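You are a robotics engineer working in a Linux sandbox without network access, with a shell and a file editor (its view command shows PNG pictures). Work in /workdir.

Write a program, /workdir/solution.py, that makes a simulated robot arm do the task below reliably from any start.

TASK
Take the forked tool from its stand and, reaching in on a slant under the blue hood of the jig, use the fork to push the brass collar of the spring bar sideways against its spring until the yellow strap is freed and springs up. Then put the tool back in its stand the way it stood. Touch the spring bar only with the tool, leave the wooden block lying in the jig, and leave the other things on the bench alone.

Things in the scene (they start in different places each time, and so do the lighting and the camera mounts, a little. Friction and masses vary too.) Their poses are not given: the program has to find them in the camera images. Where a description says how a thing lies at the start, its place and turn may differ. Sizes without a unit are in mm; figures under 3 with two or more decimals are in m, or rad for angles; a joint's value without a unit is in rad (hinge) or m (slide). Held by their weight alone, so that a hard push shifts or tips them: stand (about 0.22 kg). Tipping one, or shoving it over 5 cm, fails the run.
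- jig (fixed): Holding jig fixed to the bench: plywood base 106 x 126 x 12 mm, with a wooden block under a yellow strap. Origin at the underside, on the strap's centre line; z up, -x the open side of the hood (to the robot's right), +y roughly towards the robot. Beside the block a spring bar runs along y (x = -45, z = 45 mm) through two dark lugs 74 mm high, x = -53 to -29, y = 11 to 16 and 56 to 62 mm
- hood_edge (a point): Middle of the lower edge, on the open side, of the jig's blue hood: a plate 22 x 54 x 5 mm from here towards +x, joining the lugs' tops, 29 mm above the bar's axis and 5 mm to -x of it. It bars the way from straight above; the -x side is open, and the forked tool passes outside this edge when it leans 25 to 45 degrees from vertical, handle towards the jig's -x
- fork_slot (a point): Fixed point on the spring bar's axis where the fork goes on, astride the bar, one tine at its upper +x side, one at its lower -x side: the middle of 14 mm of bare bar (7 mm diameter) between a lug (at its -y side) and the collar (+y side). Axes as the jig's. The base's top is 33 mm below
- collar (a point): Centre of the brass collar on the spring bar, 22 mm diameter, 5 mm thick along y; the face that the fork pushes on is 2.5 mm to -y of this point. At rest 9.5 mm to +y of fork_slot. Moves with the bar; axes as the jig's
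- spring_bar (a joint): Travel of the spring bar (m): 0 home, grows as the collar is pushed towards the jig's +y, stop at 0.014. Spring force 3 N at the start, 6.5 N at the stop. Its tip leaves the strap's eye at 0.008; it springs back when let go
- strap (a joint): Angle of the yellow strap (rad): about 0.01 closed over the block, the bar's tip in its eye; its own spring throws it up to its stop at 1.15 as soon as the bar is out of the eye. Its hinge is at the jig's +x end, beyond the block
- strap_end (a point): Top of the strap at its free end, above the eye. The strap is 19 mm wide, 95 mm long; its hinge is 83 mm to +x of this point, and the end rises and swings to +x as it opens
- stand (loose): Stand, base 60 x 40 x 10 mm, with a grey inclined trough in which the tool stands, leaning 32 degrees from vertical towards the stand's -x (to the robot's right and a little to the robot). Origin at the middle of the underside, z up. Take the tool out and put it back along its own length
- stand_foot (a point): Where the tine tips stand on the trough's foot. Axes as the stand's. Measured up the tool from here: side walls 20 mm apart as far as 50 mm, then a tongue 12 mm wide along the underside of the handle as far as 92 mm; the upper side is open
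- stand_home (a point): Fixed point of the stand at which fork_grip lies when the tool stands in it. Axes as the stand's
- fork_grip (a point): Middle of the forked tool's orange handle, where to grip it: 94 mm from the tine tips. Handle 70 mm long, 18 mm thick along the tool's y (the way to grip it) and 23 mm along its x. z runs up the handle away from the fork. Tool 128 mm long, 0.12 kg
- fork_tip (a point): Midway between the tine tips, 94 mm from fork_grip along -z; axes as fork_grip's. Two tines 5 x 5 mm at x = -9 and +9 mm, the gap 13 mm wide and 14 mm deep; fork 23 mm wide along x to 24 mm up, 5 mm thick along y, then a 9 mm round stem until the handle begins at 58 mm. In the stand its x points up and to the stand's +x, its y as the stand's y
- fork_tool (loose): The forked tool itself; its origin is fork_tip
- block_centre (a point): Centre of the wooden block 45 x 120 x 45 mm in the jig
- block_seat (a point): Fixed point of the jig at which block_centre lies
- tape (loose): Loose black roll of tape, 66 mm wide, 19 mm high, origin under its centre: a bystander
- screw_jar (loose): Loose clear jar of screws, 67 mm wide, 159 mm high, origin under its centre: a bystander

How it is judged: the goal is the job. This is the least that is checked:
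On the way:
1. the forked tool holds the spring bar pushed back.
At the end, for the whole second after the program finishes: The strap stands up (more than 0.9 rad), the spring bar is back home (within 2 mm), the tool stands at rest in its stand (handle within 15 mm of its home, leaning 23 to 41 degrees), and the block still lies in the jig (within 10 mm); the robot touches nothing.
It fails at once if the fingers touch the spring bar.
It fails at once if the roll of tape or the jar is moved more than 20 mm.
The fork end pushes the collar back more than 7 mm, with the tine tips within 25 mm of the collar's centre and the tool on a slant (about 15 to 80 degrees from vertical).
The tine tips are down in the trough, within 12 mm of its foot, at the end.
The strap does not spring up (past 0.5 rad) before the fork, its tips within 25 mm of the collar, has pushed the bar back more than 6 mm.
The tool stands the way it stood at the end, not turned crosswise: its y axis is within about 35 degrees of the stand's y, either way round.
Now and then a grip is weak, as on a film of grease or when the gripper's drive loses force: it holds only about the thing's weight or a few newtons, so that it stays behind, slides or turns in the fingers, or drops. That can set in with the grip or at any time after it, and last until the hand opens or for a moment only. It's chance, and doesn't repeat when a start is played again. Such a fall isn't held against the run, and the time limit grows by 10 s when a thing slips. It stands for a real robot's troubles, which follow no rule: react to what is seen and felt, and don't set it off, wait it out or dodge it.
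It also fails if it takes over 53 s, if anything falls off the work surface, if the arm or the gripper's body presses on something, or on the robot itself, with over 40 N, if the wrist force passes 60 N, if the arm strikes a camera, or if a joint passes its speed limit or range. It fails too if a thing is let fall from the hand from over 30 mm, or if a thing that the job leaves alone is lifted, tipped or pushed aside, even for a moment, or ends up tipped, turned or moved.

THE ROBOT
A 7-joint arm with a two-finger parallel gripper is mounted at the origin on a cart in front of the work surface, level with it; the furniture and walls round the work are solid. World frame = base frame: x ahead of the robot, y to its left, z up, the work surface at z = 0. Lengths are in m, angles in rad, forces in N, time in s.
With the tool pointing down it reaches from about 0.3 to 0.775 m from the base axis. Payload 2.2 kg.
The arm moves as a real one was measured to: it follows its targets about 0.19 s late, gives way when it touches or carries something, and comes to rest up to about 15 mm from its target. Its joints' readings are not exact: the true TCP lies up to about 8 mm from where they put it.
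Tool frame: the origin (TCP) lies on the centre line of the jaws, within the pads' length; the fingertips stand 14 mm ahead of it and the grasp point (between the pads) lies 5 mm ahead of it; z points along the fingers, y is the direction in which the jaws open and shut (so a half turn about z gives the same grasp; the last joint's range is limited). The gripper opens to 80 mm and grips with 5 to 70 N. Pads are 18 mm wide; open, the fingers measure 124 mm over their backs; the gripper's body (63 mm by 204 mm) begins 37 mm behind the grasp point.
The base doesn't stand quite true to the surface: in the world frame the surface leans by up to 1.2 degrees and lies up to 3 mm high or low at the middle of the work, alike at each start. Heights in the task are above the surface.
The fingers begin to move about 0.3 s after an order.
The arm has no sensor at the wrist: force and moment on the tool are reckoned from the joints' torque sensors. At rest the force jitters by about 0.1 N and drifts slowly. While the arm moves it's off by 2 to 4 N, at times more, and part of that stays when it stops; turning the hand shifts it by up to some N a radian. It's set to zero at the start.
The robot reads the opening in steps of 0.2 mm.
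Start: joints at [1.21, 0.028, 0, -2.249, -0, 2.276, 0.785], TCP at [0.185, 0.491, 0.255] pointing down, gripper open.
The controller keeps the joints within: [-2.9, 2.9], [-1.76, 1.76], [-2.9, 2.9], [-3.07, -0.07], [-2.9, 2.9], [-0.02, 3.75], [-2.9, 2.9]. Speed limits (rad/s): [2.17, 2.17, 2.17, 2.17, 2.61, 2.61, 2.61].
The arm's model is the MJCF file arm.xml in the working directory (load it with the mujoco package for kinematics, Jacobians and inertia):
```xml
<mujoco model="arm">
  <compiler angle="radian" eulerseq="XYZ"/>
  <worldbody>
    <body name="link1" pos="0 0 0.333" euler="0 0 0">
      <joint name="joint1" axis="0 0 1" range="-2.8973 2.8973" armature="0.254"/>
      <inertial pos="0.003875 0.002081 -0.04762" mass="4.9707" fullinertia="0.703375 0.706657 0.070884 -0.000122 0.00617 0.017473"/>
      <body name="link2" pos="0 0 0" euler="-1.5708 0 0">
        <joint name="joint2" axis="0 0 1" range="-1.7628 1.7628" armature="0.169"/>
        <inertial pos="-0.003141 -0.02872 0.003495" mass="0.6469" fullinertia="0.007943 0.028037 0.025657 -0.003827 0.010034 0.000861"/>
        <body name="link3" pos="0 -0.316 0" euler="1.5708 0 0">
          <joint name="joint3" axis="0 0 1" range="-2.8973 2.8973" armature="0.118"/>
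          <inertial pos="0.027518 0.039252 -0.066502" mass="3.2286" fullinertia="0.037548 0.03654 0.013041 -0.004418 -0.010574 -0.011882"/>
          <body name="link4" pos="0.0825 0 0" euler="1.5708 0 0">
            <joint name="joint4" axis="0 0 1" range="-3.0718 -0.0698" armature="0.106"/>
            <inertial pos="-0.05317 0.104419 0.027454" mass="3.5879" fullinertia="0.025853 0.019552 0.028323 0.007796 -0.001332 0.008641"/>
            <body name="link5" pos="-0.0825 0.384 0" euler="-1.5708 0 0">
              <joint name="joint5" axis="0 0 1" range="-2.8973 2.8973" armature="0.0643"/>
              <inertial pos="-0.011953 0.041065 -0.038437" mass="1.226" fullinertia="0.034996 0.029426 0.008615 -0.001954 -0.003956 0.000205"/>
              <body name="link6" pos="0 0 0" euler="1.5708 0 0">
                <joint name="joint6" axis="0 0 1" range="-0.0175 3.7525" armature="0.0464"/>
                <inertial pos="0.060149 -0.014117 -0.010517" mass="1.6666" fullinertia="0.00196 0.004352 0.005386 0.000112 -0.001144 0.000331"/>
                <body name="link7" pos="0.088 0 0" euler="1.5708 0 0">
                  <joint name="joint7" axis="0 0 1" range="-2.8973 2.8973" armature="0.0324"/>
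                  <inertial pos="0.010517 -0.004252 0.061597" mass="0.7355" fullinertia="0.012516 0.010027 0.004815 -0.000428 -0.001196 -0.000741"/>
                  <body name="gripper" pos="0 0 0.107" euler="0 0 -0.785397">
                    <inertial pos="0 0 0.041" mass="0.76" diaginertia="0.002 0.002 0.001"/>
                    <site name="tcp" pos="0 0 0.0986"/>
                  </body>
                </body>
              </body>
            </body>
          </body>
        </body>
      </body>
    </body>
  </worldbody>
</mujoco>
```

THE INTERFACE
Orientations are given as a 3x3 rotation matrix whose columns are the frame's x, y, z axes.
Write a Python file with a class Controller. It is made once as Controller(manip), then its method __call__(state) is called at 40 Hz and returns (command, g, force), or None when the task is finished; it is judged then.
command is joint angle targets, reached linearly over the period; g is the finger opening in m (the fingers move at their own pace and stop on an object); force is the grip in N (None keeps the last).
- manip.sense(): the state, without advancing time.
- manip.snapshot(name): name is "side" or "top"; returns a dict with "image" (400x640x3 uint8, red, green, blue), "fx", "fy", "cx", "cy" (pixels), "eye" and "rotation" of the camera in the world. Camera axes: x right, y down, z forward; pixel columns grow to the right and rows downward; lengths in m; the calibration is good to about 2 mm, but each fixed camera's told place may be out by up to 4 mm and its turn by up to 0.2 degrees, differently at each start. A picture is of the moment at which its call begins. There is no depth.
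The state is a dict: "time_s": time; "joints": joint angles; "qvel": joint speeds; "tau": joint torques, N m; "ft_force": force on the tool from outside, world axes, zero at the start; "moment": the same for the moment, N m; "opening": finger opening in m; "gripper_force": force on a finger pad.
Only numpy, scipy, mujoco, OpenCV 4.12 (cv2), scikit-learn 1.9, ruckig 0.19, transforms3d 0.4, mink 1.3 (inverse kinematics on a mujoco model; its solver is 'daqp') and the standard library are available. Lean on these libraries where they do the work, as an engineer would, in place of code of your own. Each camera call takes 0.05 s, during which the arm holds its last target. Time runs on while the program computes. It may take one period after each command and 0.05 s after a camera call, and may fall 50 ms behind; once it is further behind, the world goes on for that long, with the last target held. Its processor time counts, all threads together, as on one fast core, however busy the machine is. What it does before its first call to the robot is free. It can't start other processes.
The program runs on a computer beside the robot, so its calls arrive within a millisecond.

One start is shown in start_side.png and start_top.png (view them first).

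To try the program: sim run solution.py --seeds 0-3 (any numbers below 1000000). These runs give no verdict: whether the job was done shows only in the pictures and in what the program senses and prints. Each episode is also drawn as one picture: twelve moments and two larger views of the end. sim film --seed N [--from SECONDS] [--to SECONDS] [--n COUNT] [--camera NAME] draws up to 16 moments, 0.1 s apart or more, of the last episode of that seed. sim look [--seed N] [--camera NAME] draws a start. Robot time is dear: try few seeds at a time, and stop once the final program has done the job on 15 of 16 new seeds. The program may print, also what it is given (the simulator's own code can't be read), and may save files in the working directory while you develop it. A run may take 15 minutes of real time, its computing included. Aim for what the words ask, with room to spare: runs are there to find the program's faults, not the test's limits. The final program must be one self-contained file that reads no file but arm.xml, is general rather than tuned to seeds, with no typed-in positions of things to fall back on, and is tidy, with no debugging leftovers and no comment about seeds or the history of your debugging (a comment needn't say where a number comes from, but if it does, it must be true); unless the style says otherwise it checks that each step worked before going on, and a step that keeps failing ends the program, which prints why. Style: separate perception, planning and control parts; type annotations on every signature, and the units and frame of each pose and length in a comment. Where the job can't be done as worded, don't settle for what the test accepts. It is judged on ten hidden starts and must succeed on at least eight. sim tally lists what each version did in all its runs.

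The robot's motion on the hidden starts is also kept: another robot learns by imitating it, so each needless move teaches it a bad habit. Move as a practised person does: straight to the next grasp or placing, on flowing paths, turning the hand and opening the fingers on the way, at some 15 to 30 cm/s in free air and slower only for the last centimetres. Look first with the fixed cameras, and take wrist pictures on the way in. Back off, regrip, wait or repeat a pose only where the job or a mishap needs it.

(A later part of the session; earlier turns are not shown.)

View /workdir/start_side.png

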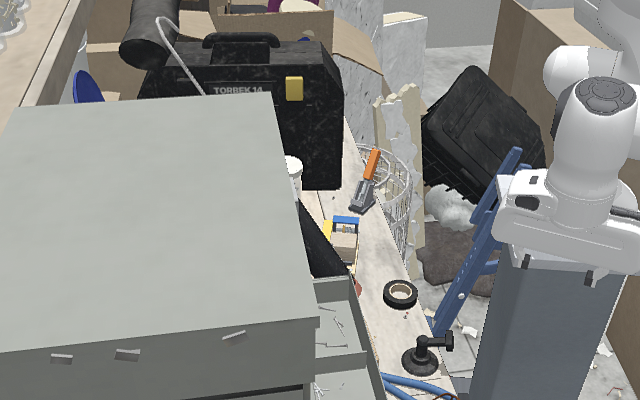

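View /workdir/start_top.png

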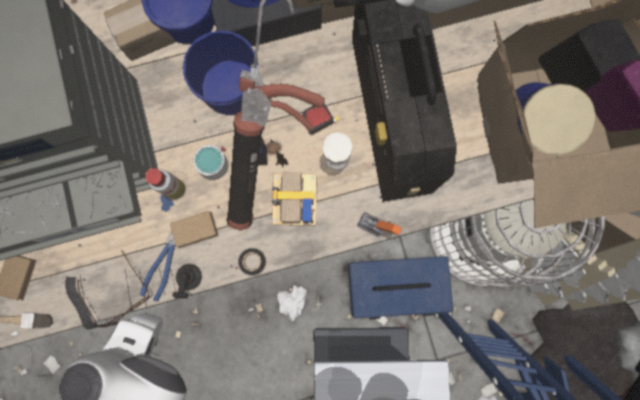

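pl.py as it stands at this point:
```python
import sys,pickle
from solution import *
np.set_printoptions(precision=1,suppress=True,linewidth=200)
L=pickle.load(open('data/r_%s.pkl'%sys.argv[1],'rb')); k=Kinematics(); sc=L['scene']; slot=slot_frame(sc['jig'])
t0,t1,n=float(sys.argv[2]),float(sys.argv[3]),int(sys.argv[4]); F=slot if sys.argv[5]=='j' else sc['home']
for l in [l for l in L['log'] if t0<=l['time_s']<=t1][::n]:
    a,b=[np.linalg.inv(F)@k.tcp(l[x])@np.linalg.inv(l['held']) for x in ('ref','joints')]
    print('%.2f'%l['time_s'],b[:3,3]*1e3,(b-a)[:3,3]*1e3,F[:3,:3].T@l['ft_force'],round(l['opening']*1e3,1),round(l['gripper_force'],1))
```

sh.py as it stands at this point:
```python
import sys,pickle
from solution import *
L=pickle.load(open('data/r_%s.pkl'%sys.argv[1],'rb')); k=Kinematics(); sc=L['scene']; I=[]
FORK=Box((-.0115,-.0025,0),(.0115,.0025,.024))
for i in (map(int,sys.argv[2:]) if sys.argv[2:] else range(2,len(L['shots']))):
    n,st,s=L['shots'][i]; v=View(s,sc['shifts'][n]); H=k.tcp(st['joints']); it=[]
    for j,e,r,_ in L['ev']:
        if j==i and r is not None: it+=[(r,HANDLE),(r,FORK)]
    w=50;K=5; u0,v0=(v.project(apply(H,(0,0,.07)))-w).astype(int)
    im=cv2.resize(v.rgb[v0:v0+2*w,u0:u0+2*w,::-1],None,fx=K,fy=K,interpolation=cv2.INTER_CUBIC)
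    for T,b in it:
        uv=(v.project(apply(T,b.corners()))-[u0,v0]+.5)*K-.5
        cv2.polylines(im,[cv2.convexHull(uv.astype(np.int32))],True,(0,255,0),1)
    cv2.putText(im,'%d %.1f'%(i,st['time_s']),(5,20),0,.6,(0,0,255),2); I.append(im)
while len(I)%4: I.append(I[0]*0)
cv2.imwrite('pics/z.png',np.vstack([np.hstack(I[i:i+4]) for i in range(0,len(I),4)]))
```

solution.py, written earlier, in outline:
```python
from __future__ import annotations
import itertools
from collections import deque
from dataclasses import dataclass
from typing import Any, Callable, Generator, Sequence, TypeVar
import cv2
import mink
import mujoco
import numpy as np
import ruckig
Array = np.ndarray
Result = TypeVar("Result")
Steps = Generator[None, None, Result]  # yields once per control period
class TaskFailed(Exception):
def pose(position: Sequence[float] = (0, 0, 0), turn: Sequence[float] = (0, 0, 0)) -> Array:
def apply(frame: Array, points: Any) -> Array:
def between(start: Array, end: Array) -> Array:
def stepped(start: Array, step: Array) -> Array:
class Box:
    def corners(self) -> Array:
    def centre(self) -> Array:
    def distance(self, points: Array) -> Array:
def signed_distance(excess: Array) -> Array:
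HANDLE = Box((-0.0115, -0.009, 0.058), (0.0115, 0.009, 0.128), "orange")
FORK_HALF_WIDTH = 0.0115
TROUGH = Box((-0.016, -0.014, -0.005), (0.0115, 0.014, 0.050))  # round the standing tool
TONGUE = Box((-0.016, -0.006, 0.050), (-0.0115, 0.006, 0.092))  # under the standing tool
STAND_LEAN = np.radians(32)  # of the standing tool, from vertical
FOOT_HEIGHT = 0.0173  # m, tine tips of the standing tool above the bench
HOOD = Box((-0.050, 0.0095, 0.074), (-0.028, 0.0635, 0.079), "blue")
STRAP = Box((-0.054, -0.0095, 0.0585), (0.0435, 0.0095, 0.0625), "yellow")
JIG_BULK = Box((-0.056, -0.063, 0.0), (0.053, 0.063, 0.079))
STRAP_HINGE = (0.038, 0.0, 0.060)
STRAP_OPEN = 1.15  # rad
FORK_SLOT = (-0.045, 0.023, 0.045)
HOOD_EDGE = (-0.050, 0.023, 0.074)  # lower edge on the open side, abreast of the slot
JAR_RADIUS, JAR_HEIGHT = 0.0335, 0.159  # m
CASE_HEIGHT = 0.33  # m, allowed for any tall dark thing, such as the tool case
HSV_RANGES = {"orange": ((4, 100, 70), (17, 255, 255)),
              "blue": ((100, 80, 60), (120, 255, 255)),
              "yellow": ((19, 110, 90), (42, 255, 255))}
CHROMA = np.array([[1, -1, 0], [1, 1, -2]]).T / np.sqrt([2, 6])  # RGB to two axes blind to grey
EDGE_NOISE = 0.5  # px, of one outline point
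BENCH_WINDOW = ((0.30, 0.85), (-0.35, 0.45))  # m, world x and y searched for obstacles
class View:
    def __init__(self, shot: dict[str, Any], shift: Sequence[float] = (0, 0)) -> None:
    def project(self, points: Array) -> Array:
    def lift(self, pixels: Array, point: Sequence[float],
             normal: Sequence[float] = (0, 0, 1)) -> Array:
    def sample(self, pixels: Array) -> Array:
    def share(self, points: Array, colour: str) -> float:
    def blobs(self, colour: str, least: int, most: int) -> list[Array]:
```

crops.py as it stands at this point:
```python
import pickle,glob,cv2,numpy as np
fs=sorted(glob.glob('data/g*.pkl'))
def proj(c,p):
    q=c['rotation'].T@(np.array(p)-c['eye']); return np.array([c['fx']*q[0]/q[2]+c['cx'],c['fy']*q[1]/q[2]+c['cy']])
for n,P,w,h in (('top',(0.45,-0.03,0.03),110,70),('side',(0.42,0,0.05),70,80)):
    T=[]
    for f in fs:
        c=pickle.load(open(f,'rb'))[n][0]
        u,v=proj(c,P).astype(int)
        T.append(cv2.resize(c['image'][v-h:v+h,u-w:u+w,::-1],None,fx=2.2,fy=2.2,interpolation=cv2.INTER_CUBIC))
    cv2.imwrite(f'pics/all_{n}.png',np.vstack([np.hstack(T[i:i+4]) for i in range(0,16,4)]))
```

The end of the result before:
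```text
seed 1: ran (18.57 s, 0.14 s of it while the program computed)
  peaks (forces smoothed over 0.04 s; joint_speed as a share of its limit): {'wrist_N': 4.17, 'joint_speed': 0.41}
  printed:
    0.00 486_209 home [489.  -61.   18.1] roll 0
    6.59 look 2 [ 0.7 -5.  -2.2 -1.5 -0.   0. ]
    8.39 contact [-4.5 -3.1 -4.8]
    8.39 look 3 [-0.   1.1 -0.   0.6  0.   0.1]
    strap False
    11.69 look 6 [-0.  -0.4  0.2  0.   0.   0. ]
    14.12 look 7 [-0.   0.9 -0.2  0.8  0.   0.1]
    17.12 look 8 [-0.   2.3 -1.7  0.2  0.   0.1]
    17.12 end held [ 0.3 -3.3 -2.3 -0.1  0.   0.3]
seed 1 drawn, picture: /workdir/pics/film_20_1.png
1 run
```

```bash
cd /workdir; python pl.py 486_209 3 6 4 h; python pl.py 486_209 6.4 13 3 j; python sh.py 486_209
```

View /workdir/pics/z.png

```text
Traceback (most recent call last):
  File "/workdir/pl.py", line 4, in <module>
    L=pickle.load(open('data/r_%s.pkl'%sys.argv[1],'rb')); k=Kinematics(); sc=L['scene']; slot=slot_frame(sc['jig'])
ModuleNotFoundError: No module named 'program'
Traceback (most recent call last):
  File "/workdir/pl.py", line 4, in <module>
    L=pickle.load(open('data/r_%s.pkl'%sys.argv[1],'rb')); k=Kinematics(); sc=L['scene']; slot=slot_frame(sc['jig'])
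ModuleNotFoundError: No module named 'program'
Traceback (most recent call last):
  File "/workdir/sh.py", line 3, in <module>
    L=pickle.load(open('data/r_%s.pkl'%sys.argv[1],'rb')); k=Kinematics(); sc=L['scene']; I=[]
ModuleNotFoundError: No module named 'program'
```

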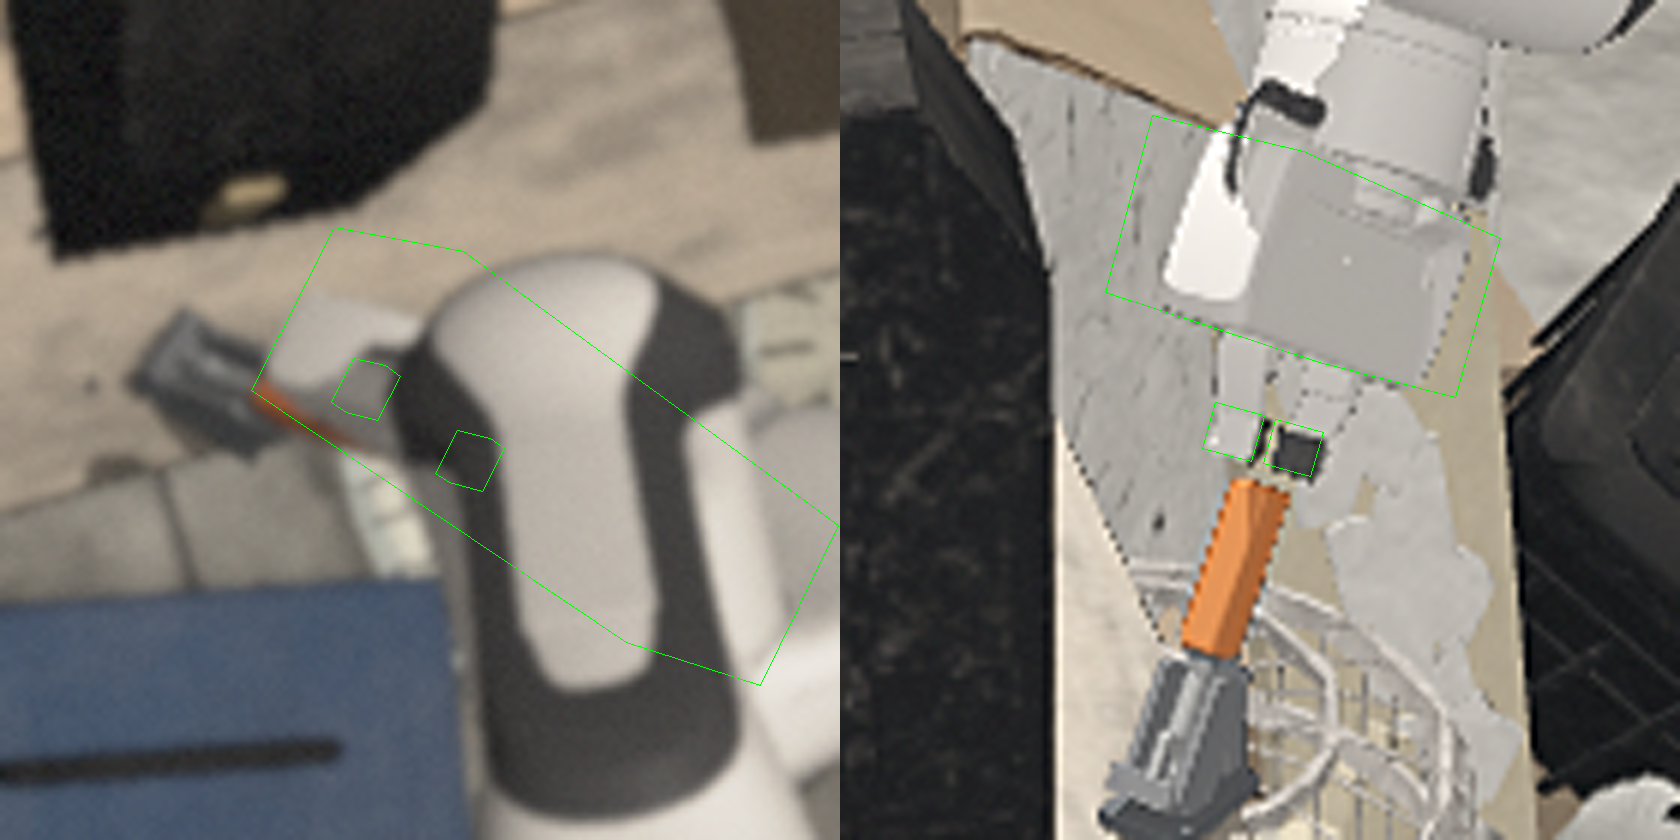

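```bash
cd /workdir; sed -i '1a import solution; sys.modules["program"]=solution' pl.py sh.py;  python pl.py 486_209 3 6 4 h; python pl.py 486_209 6.4 13 3 j; python sh.py 486_209
```

View /workdir/pics/z.png

```text
3.02 [ 4.6  8.  78.8] [ 0.4  0.6 -0.9] [-1.5  4.5  1.3] 68.0 0.0
3.12 [ 1.9  3.  72.6] [ 0.5  1.6 -1. ] [-2.1  4.4  0.8] 68.0 0.0
3.22 [ 2.1  1.7 61.3] [ 0.7  1.7 -0.8] [-1.9  4.9  1.3] 68.0 0.0
3.32 [ 2.5  1.1 47.6] [ 0.3  1.1 -0. ] [-2.1  5.5  1.5] 68.0 0.0
3.42 [ 2.6  0.7 33.2] [-0.4  0.7  0.6] [-1.9  5.   0.3] 68.0 0.0
3.52 [ 3.3  0.6 19.5] [-0.6  0.6  0.8] [-1.5  5.  -0.6] 68.0 0.0
3.62 [3.9 0.7 8.8] [-0.6  0.7  0.6] [-3.   4.2 -0.3] 68.0 0.0
3.72 [4.4 0.6 2.4] [-0.5  0.6  0.3] [-2.9  5.2 -0.6] 68.0 0.0
3.82 [4.7 0.5 0.2] [-0.3  0.5  0.1] [-2.3  6.  -1.4] 68.0 0.0
3.92 [ 4.  -0.2  0.5] [-1.  -0.2  0.5] [-1.7  5.8  0. ] 68.0 0.0
4.02 [ 3.  -0.7  1. ] [-2.  -0.7  1. ] [-2.   6.  -0.1] 63.9 0.0
4.12 [ 3.3 -0.5  0.8] [-1.7 -0.5  0.8] [-2.2  5.6 -0.8] 54.7 0.0
4.22 [ 4.  -0.1  0.3] [-1.  -0.1  0.3] [-3.8  5.3  0.2] 44.8 0.3
4.32 [ 3.8 -0.2  0.5] [-1.2 -0.2  0.5] [-3.3  5.6 -0.2] 34.9 0.3
4.42 [ 3.4 -0.4  0.7] [-1.6 -0.4  0.7] [-3.7  6.  -0.2] 24.9 0.5
4.52 [ 3.7 -0.2  0.5] [-1.3 -0.2  0.5] [-4.2  5.2 -0.8] 23.1 66.7
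4.62 [ 3.8 -0.1  0.4] [-1.2 -0.1  0.4] [-4.3  5.4 -1. ] 23.1 66.7
4.72 [ 3.8 -0.2  0.4] [-1.2 -0.2  0.3] [-4.1  5.7 -1.5] 23.1 66.7
4.82 [ 4.1 -0.6  1.6] [-0.9 -0.6 -0.9] [-3.4  5.1 -3.1] 23.1 66.8
4.92 [ 3.9 -1.3  6.5] [-1.  -1.3 -2.3] [-4.1  5.3 -4.2] 23.1 66.7
5.02 [ 3.7 -1.9 17.1] [-1.1 -1.9 -2.5] [-1.8  4.3 -3.6] 23.1 66.7
5.12 [ 3.8 -2.1 32. ] [-0.8 -2.1 -1.7] [-2.2  4.7 -3.4] 23.1 66.7
5.22 [ 4.3 -1.9 48. ] [-0.1 -1.9 -0.7] [-2.5  4.8 -3.7] 23.1 66.7
5.32 [ 4.6 -1.1 62.1] [ 0.4 -1.1 -0.4] [-2.   4.9 -2.4] 23.1 66.7
5.42 [ 4.6 -0.3 71.9] [ 0.5 -0.3 -0.6] [-3.4  4.2 -2.3] 23.1 66.7
5.52 [ 4.8  0.3 77.1] [ 0.6  0.1 -1. ] [-3.4  4.3 -2.6] 23.1 66.7
5.62 [ 7.   2.5 77.2] [ 0.5  0.2 -1. ] [-5.1  4.4 -1.3] 23.1 66.7
5.72 [12.9  9.2 72.9] [-0.6  0.5 -0.8] [-5.9  3.4 -0.6] 23.1 66.7
5.82 [24.4 20.5 64.9] [-1.3  0.5 -0.7] [-5.5  3.5 -0.9] 23.1 66.7
5.92 [42.4 36.3 53.2] [-0.6  0.1 -0.8] [-5.1  3.9 -0.1] 23.1 66.7
6.42 [-29.2   0.9  64.7] [-0.7  1.8  0.9] [-2.7  3.7 -2.9] 23.1 66.7
6.49 [-20.5   3.7  58.6] [-0.7  2.   1. ] [-3.3  2.4 -1.9] 23.1 66.7
6.57 [-15.    5.1  54.8] [-0.3  1.9  0.9] [-2.3  3.1 -3.2] 23.1 66.7
6.69 [-11.    0.4  50.3] [0.4 1.4 0.5] [-2.6  3.8 -1.6] 23.1 66.7
6.77 [-10.8   0.1  50.1] [0.5 1.1 0.5] [-3.2  3.8 -0.8] 23.1 66.7
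6.84 [-11.2   0.2  49.1] [0.  1.  0.5] [-2.7  3.9 -1.8] 23.1 66.7
6.92 [-11.2   0.7  46.2] [-0.2  1.1  0.3] [-2.8  3.3 -1. ] 23.1 66.7
6.99 [-10.6   1.5  41.5] [-0.   1.3 -0.1] [-2.3  2.5 -0.4] 23.1 66.7
7.07 [-9.8  2.1 35.8] [ 0.3  1.2 -0.1] [-3.8  3.7  0. ] 23.1 66.7
7.14 [-9.   2.6 30. ] [0.4 0.8 0. ] [-2.7  4.2 -0.6] 23.1 66.7
7.22 [-8.5  3.2 24.4] [0.5 0.6 0.2] [-2.4  3.4 -0.9] 23.1 66.7
7.29 [-8.2  3.8 19.6] [0.3 0.6 0.3] [-2.5  3.9 -1. ] 23.1 66.7
7.37 [-8.2  4.3 16.4] [-0.   0.6  0.4] [-2.5  3.5 -0.2] 23.1 66.7
7.44 [-8.4  4.5 14.7] [-0.4  0.5  0.4] [-2.9  4.7 -1.4] 23.1 66.7
7.52 [-8.3  4.5 14.2] [-0.3  0.5  0.2] [-2.3  4.8 -0.8] 23.1 66.7
7.59 [-8.2  4.2 14.2] [-0.2  0.2  0.2] [-2.4  4.4 -1.1] 23.1 66.7
7.67 [-8.2  4.1 14.3] [-0.2  0.1  0.3] [-2.5  4.2 -1.1] 23.1 66.7
7.74 [-8.3  4.1 14.3] [-0.3  0.1  0.3] [-2.3  4.  -0.9] 23.1 66.7
7.82 [-8.2  4.1 14.3] [-0.2  0.1  0.3] [-2.5  4.1 -0.7] 23.1 66.7
7.89 [-7.6  4.3 14. ] [-0.1  0.3 -0. ] [-3.3  3.5 -1.1] 23.1 66.7
7.97 [-6.3  4.3 13.5] [ 0.   0.3 -0.5] [-3.9  2.6 -0.6] 23.1 66.7
8.04 [-4.8  4.1 13.2] [ 0.2  0.1 -0.8] [-3.6  3.3 -0.7] 23.1 66.7
8.12 [-3.4  4.  13.2] [ 0.2  0.  -0.8] [-3.3  4.  -1.3] 23.1 66.7
8.19 [-2.1  3.8 13.4] [ 0.1 -0.2 -0.6] [-3.1  3.3 -2.1] 23.1 66.7
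8.27 [-0.7  3.7 13.7] [ 0.2 -0.3 -0.3] [-3.8  4.6 -2.5] 23.1 66.7
8.34 [ 0.7  3.5 14. ] [ 0.3 -0.5 -0. ] [-5.7  3.5 -2.3] 23.1 67.2
8.47 [ 0.6  4.4 13.8] [-1.8 -0.7 -0.2] [-5.7  4.6 -1.5] 23.1 67.3
8.54 [ 0.6  4.4 13.8] [-2.3 -0.6 -0.2] [-4.7  4.5 -2.4] 23.1 67.2
8.62 [ 0.3  4.2 13.9] [-2.2 -0.4  0.2] [-4.3  4.7 -1.7] 23.1 67.0
8.69 [ 0.3  3.7 13.3] [-1.3  0.4  0.3] [-4.4  4.8 -1.4] 23.1 67.0
8.77 [ 0.1  2.5 12.4] [-0.4  0.8  0.4] [-3.1  4.2 -2.2] 23.1 66.9
8.84 [ 0.   1.3 11.8] [0.4 0.8 0.5] [-3.   4.9 -1. ] 23.1 66.9
8.92 [-0.   0.6 11.4] [0.6 0.6 0.4] [-2.7  5.6 -1.1] 23.1 66.8
8.99 [-0.3  0.4 11.1] [0.4 0.4 0.2] [-2.2  5.2 -1.8] 23.1 66.8
9.07 [-0.3  0.2  9.9] [ 0.4  0.2 -0.1] [-2.8  4.1 -0.9] 23.1 66.8
9.14 [-0.4 -0.   7.8] [ 0.3 -0.  -0.1] [-2.9  3.9  0. ] 23.1 66.8
9.22 [-0.6 -0.1  5.1] [ 0.1 -0.1  0.1] [-2.3  3.9 -0.4] 23.1 66.8
9.29 [-0.7 -0.1  2.3] [-0.1 -0.1  0.2] [-1.6  4.4 -1.8] 23.1 66.9
9.37 [-0.4  0.1 -0.7] [0.2 0.1 0.3] [-2.7  3.7 -0.8] 23.1 66.7
9.44 [ 0.3  0.2 -3.4] [0.8 0.2 0.3] [-3.2  3.4 -0.9] 23.1 66.7
9.52 [ 0.4  0.  -5.1] [1.  0.  0.3] [-2.3  3.2 -1. ] 23.1 66.7
9.59 [ 0.3  0.1 -5.9] [0.8 0.1 0.1] [-1.7  3.5 -1.1] 23.1 66.7
9.67 [ 0.1  0.1 -5.9] [0.6 0.1 0.1] [-1.8  3.3 -1. ] 23.1 66.7
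9.74 [-0.5 -0.2 -5.6] [ 0.  -0.2  0.4] [-1.2  3.8 -0.8] 23.1 66.7
9.82 [-0.8 -0.4 -5.4] [-0.3 -0.4  0.6] [-1.7  4.7 -1. ] 23.1 66.7
9.89 [-0.6 -0.2 -5.5] [-0.1 -0.8  0.5] [-2.1  4.6 -1.6] 23.1 66.7
9.97 [-0.3  0.7 -6.2] [ 0.2 -1.3 -0.2] [-3.3  3.8 -2. ] 23.1 66.7
10.04 [-0.4  2.5 -7. ] [ 0.1 -1.3 -1. ] [-2.6  2.5 -1.2] 23.1 66.7
10.12 [-0.7  4.3 -7.4] [-0.2 -1.4 -1.4] [-2.2  1.6 -2.2] 23.1 66.7
10.19 [-0.8  5.  -6.9] [-0.3 -2.6 -0.9] [-1.9 -0.5 -2.6] 23.1 66.7
10.27 [-0.6  5.7 -5.9] [-0.1 -3.8  0.1] [-3.1 -0.2 -3.1] 23.1 66.7
10.34 [-0.5  6.8 -5.2] [ 0.  -4.5  0.8] [-2.7 -0.8 -3.2] 23.1 66.7
10.42 [-0.4  8.1 -4.7] [ 0.1 -5.2  1.3] [-2.5 -1.4 -3. ] 23.1 66.8
10.49 [-0.3  9.6 -4.6] [ 0.2 -5.3  1.4] [-1.4 -1.7 -2.2] 23.1 66.9
10.57 [-0.5 10.8 -4.6] [ 0.  -5.   1.4] [-1.8 -1.3 -3.2] 23.1 66.8
10.64 [-0.6 10.9 -4.6] [-0.1 -5.1  1.4] [-1.8 -2.  -3.6] 23.1 66.7
10.72 [-0.5 11.  -4.7] [ 0.  -5.   1.3] [-2.2 -1.8 -2.7] 23.1 66.8
10.79 [-0.5 11.1 -4.6] [ 0.  -4.9  1.4] [-2.2 -2.3 -2.3] 23.1 66.8
10.87 [-0.6 11.3 -4.7] [-0.1 -4.7  1.3] [-1.8 -2.5 -2.4] 23.1 66.8
10.94 [-0.5 11.6 -4.7] [-0.  -4.4  1.3] [-2.1 -2.4 -2.5] 23.1 66.8
11.12 [-0.6 12.3 -4.8] [-0.1 -3.6  1.2] [-2.2 -2.6 -3.2] 23.1 66.8
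11.19 [-0.6 12.5 -4.9] [-0.1 -2.9  1.1] [-2.4 -2.1 -2.5] 23.1 66.9
11.27 [-0.4 11.8 -4.8] [ 0.1 -1.9  1.2] [-3.7 -0.6 -2.6] 23.1 67.0
11.34 [-0.4 10.2 -4.8] [ 0.1 -0.8  1.2] [-2.5  0.7 -1.9] 23.1 66.9
11.42 [-0.2  7.9 -4.9] [ 0.3 -0.2  1.1] [-3.1  1.3 -1.6] 23.1 66.9
11.49 [ 0.2  5.9 -5.4] [0.7 0.9 0.6] [-3.1  2.1 -1.4] 23.1 66.8
11.57 [ 0.6  5.1 -6.4] [ 1.1  2.8 -0.4] [-2.7  2.9 -2.3] 23.1 66.8
11.64 [ 0.3  4.5 -7.1] [ 0.8  3.9 -1.1] [-2.8  3.6 -1.9] 23.1 66.8
11.77 [ 0.3  3.9 -7.3] [ 0.8  4.3 -1.5] [-3.3  4.1 -2.5] 23.1 66.8
11.84 [ 0.4  3.8 -7.3] [ 0.9  4.1 -1.5] [-3.8  4.5 -1.7] 23.1 66.8
11.92 [-0.1  3.2 -6.6] [ 0.4  3.6 -1.5] [-3.   4.5 -3.2] 23.1 66.8
11.99 [-1.2  2.2 -4.4] [-0.6  2.5 -1.4] [-2.8  4.2 -3.7] 23.1 66.8
12.07 [-1.6  1.3 -0.9] [-1.1  1.5 -1.4] [-2.8  3.6 -2.6] 23.1 66.8
12.14 [-1.6  0.9  2.9] [-0.9  1.  -1.5] [-2.9  3.7 -3.9] 23.1 66.8
12.22 [-1.1  0.9  6.4] [-0.4  1.  -1.6] [-2.2  3.7 -4.1] 23.1 66.8
12.29 [-0.6  1.1  8.7] [ 0.1  1.2 -1.5] [-2.   4.  -2.7] 23.1 66.8
12.37 [-0.5  1.2  9.9] [ 0.2  1.2 -1.1] [-2.9  4.  -3.5] 23.1 66.8
12.44 [-0.7  1.1 10.9] [ 0.1  1.1 -0.5] [-2.3  4.1 -2.8] 23.1 66.8
12.52 [-1.5  1.3 13.1] [-0.1  1.  -0.2] [-0.9  4.1 -3.5] 23.1 66.8
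12.59 [-2.9  1.6 17.4] [-0.4  0.9 -0.1] [-0.9  3.7 -4.7] 23.1 66.8
12.67 [-5.   2.  23.5] [-0.8  0.8 -0.3] [-0.8  3.8 -3.5] 23.1 66.8
12.74 [-6.9  2.5 30.6] [-0.7  0.5 -0.6] [-1.8  3.9 -3.5] 23.1 66.8
12.82 [-8.5  3.1 37.8] [-0.2  0.4 -0.9] [-2.3  2.7 -4. ] 23.1 66.8
12.89 [-9.8  3.7 44.2] [ 0.3  0.4 -1. ] [-2.5  2.6 -4. ] 23.1 66.8
12.97 [-10.8   4.3  48.7] [ 0.5  0.6 -0.8] [-2.1  3.4 -3.4] 23.1 66.8
```

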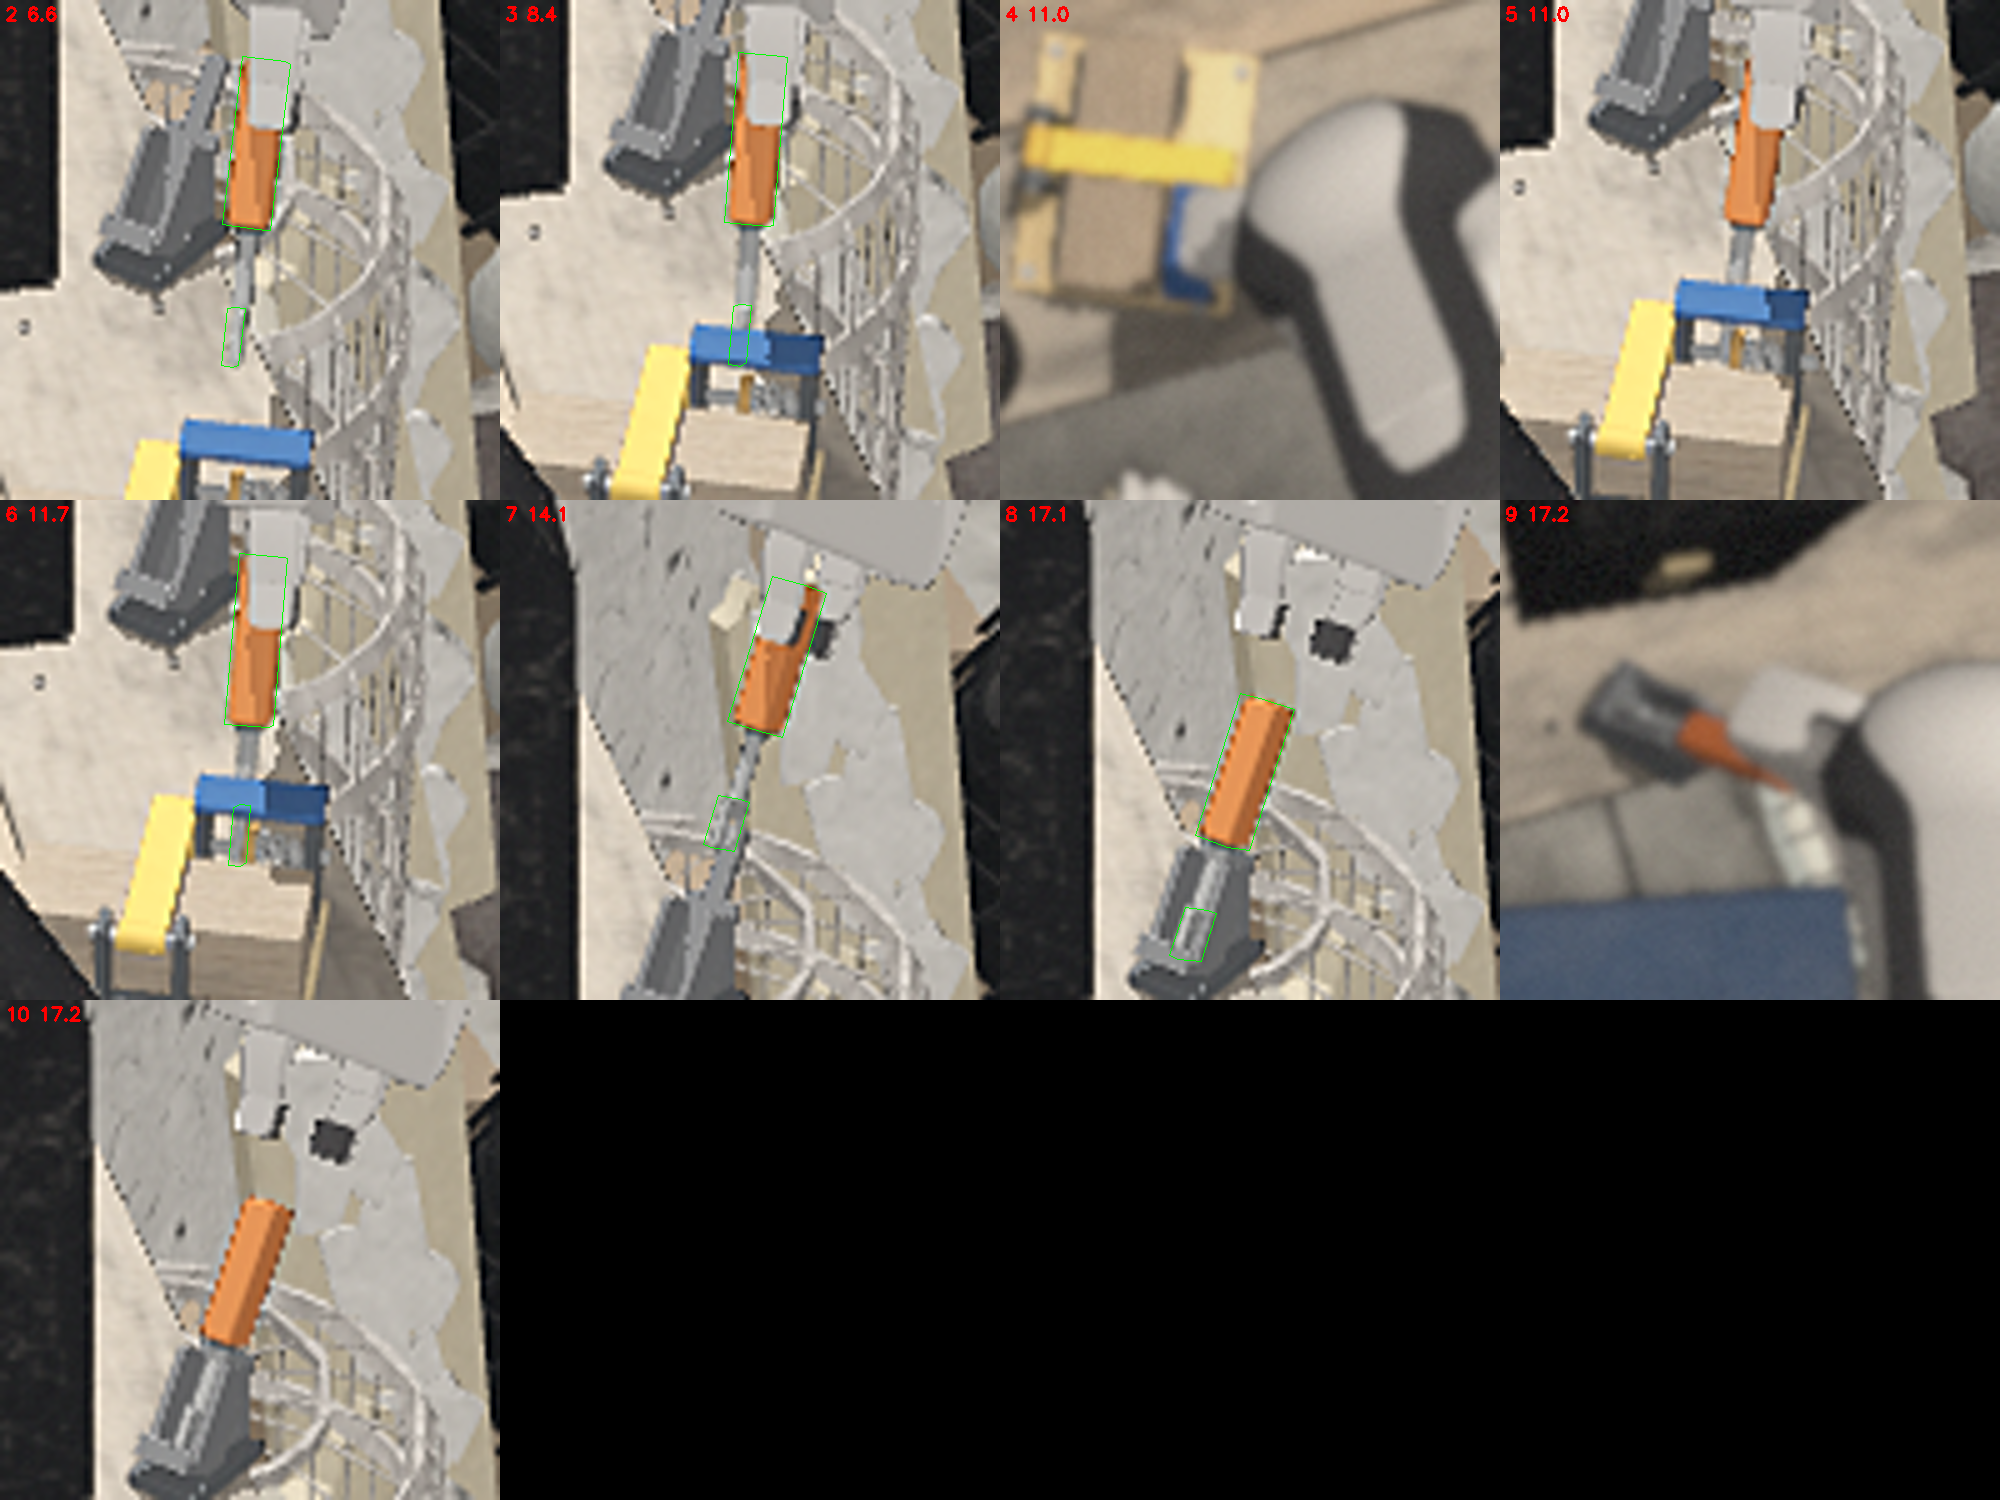

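```bash
cd /workdir; cat > t7.py <<'E'
from solution import *
import solution,pickle,glob,time,sys
np.set_printoptions(precision=1,suppress=True,linewidth=220)
fs=sorted(glob.glob('data/g*.pkl')); k=Kinematics(); q0=np.array([1.21,.028,0,-2.249,0,2.276,.785])
for i in (4,7,9,11):
    d=pickle.load(open(fs[i],'rb')); sc=survey(View(d['top'][0]),View(d['side'][0])); s=slot_frame(sc.jig); print(i)
    for r in range(-10,51,10):
        G=grasp(np.radians(r)); R=[T@G for T in (sc.home@ABOVE_HANDLE,sc.home,sc.home@OUT_OF_STAND,s@BEFORE_JIG,s@ASTRIDE,s@PUSHED)]
        c=[]
        for sl in (slice(0,135),slice(135,165),slice(165,None)):
            solution.HAND_POINTS=hand_points()[sl]; c.append([clearance(sc,R[:3])*1e3,clearance(sc,R[3:])*1e3])
        q=q0; Q=[]
        for a,b in zip([k.tcp(q0)]+R,R):
            for u in np.linspace(0,1,30): q=k.solve(stepped(a,u*between(a,b)),q)
            Q.append(q)
        print(r,np.ravel(c).round(),Q[0],Q[1],Q[4],k.can_follow([k.tcp(q0)]+R,q0))
E
python t7.py; sim look --seed 3 --camera top
```

```bash
cd /workdir; python - <<'E'
import cv2,numpy as np
a=cv2.imread('pics/film_20_1.png')[675:]
t=cv2.resize(a[:300,290:490],None,fx=4,fy=4,interpolation=cv2.INTER_CUBIC); s=cv2.resize(a[:300,750:1030],None,fx=4,fy=4,interpolation=cv2.INTER_CUBIC)
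cv2.imwrite('pics/z.png',(255*(np.hstack([t,s])/255)**.5).astype(np.uint8))
E
```

View /workdir/pics/z.png

```text
4
-10 [ 54.  -2.  52. -27. 118.  -3.] [ 0.2 -0.1 -0.3 -2.6  0.9  2.4  0.4] [ 0.   0.2  0.  -2.5  1.1  2.5  0.2] [ 0.1  0.3  0.  -2.2  0.9  2.3  0.3] True
0 [ 54.  12.  73.  -3. 136.  16.] [ 0.3 -0.2 -0.4 -2.7  1.   2.6  0.3] [ 0.1  0.1 -0.  -2.6  1.4  2.7  0. ] [ 0.1  0.3  0.  -2.3  1.1  2.5  0.2] True
10 [ 54.  21.  94.  16. 153.  36.] [ 0.7 -0.2 -0.7 -2.8  1.2  2.9  0.2] [ 0.2  0.1 -0.  -2.6  1.8  2.8 -0.3] [ 0.2  0.2  0.  -2.4  1.4  2.7 -0. ] False
20 [ 54.  18. 116.  39. 145.  55.] [ 1.4 -0.6 -1.3 -2.9  0.9  3.5  0.4] [ 2.1 -0.5 -2.1 -2.8  0.1  3.7  1.1] [ 2.1 -0.9 -1.8 -2.4  1.3  3.6 -0.3] False
30 [ 54.  12. 138.  62. 134.  74.] [ 0.3 -0.  -0.5 -3.  -0.6  3.7  1.8] [ 2.  -0.4 -1.9 -3.  -0.1  3.7  1.4] [ 2.3 -0.6 -2.2 -2.6  0.1  3.7  1. ] False
40 [ 51.   6. 140.  85. 121.  69.] [-0.1 -0.1  0.  -3.  -0.1  3.7  1.6] [-1.7  0.5  2.2 -3.   1.2  3.7  0.5] [ 1.9  1.7 -1.3 -2.6  2.7  2.   0.3] False
50 [ 48.   3. 136.  85. 106.  60.] [-1.4 -0.1  1.7 -3.   0.5  3.7  1.4] [-2.  -0.1  2.8 -3.   1.9  3.7  0.7] [-1.4 -1.2  1.9 -2.5  2.8  2.4 -0.2] False
7
-10 [ 38.  -7.  40. -19. 100.  24.] [ 0.1 -0.  -0.3 -2.5  0.8  2.3  0.3] [-0.1  0.2  0.  -2.5  1.   2.4  0.2] [ 0.1  0.3  0.  -2.3  1.1  2.5  0.4] True
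0 [ 49.  -2.  60.  10. 118.  42.] [ 0.2 -0.1 -0.4 -2.6  0.9  2.5  0.2] [-0.   0.2  0.  -2.5  1.2  2.6  0. ] [ 0.1  0.3  0.  -2.3  1.3  2.7  0.3] True
10 [ 54.   5.  81.  36. 137.  60.] [ 0.4 -0.1 -0.5 -2.7  1.1  2.7  0.1] [ 0.   0.1 -0.  -2.6  1.6  2.7 -0.2] [ 0.2  0.3  0.  -2.4  1.6  2.8 -0. ] False
20 [ 54.  13. 101.  57. 145.  78.] [ 1.3 -0.5 -1.3 -2.8  1.1  3.2  0. ] [ 1.8 -0.9 -1.8 -2.7  0.9  3.7  0.1] [ 2.2 -0.8 -1.9 -2.5  0.9  3.7  0.4] False
30 [ 54.  15. 121.  79. 135.  83.] [ 1.4 -0.7 -1.5 -2.9  0.7  3.7  0.3] [ 1.9 -0.4 -2.2 -2.9 -0.5  3.7  1.4] [ 2.8 -0.4 -2.6 -2.6  0.1  3.7  1.4] False
40 [ 51.  15. 140. 101. 122.  83.] [ 1.4 -0.6 -1.4 -3.   0.6  3.7  0.5] [-2.8 -0.2  2.8 -2.8 -0.3  3.7  1.7] [ 0.9  0.3 -0.7 -2.9 -0.6  3.7  2.4] False
50 [ 48.  15. 136. 111. 107.  85.] [ 1.6  0.1 -1.9 -3.  -0.7  3.7  1.9] [ 2.7 -0.  -2.8 -2.9 -0.3  3.7  1.7] [ 2.8 -0.4 -2.2 -2.6  1.2  3.7  0.8] False
9
-10 [ 29.  -1.  92.  10. 153.  75.] [ 0.  -0.1 -0.4 -2.6  0.9  2.4  0.4] [-0.3  0.2 -0.  -2.5  1.1  2.5  0.2] [-0.1  0.2  0.  -2.4  1.   2.4  0.3] True
0 [ 34.   7. 108.  29. 153.  92.] [ 0.1 -0.1 -0.4 -2.7  1.   2.6  0.3] [-0.2  0.1 -0.  -2.6  1.4  2.7  0. ] [-0.1  0.2  0.  -2.4  1.2  2.6  0.1] True
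10 [ 40.  14. 124.  49. 151.  98.] [-0.2 -0.2 -0.  -2.7  1.4  2.8  0.1] [-0.1  0.1  0.  -2.6  1.8  2.8 -0.3] [-0.   0.2  0.  -2.5  1.5  2.7 -0.1] True
20 [ 46.  17. 138.  68. 143.  96.] [ 1.  -0.8 -1.7 -2.7 -1.9  2.9  2.6] [ 1.2 -1.3 -1.9 -2.6 -2.2  2.5  2.6] [ 1.3 -1.7 -1.8 -2.5 -2.   2.3  2.2] False
30 [ 51.  17. 142.  86. 133.  95.] [ 0.9 -1.  -1.6 -2.8 -2.2  2.6  2.8] [ 1.2 -1.4 -1.9 -2.7 -2.5  2.4  2.8] [ 1.4 -1.4 -1.8 -2.6 -2.3  2.4  2.6] False
40 [ 51.  16. 140. 102. 120.  95.] [ 0.9 -1.3 -1.7 -2.9 -2.5  2.3  2.8] [ 1.1 -1.6 -1.9 -2.8 -2.7  2.1  2.8] [ 1.4 -1.4 -1.8 -2.6 -2.6  2.3  2.8] False
50 [ 48.  14. 136. 114. 105.  95.] [ 0.9 -1.5 -1.8 -2.9 -2.7  2.1  2.8] [ 1.1 -1.6 -1.9 -2.8 -2.8  2.   2.8] [ 1.4 -1.6 -1.9 -2.7 -2.8  2.1  2.8] False
11
-10 [-38. 100. -54.  68. -17. 111.] [ 0.1  0.2 -0.2 -2.2  0.8  2.2  0.4] [-0.   0.4  0.  -2.1  0.9  2.4  0.4] [ 0.2  0.1  0.  -2.6  1.2  2.5  0.3] True
0 [-26. 102. -39.  99.   1. 130.] [ 0.2  0.2 -0.2 -2.3  1.   2.4  0.3] [ 0.   0.4  0.  -2.2  1.1  2.6  0.2] [ 0.2  0.1  0.  -2.6  1.4  2.7  0.1] True
10 [-21.  99. -14. 121.  20. 149.] [ 0.3  0.1 -0.3 -2.4  1.2  2.6  0.2] [ 0.1  0.4  0.  -2.3  1.4  2.7  0. ] [ 0.3  0.1  0.  -2.6  1.8  2.8 -0.2] True
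20 [-14.  95.  -4. 145.  39. 160.] [ 0.4  0.1 -0.3 -2.4  1.5  2.8 -0.1] [ 0.2  0.4 -0.  -2.2  1.9  2.9 -0.4] [ 0.3  0.1  0.  -2.6  2.4  2.9 -0.7] False
30 [ -9.  88.  15. 168.  56. 150.] [ 1.9 -0.7 -1.7 -2.5  0.9  3.6  0.1] [ 2.4 -0.6 -2.3 -2.5  0.1  3.7  1. ] [-0.8  0.3  1.1 -2.9  0.1  3.7  1.4] False
40 [ -3.  81.  38. 158.  71. 138.] [-0.8  0.3  0.8 -2.6 -0.1  3.7  1.3] [ 0.3  0.1 -0.5 -2.6 -0.8  3.7  2.2] [ 1.8  0.2 -1.5 -2.9 -0.1  3.7  1.9] False
50 [  4.  74.  60. 145.  84. 123.] [-0.1  0.2  0.1 -2.6 -0.1  3.7  1.5] [ 1.6  1.4 -1.2 -2.4  2.8  2.4 -0. ] [ 2.4  1.7 -1.1 -2.7  2.8  2.5  0.6] False
picture: /workdir/pics/look_2.png
```

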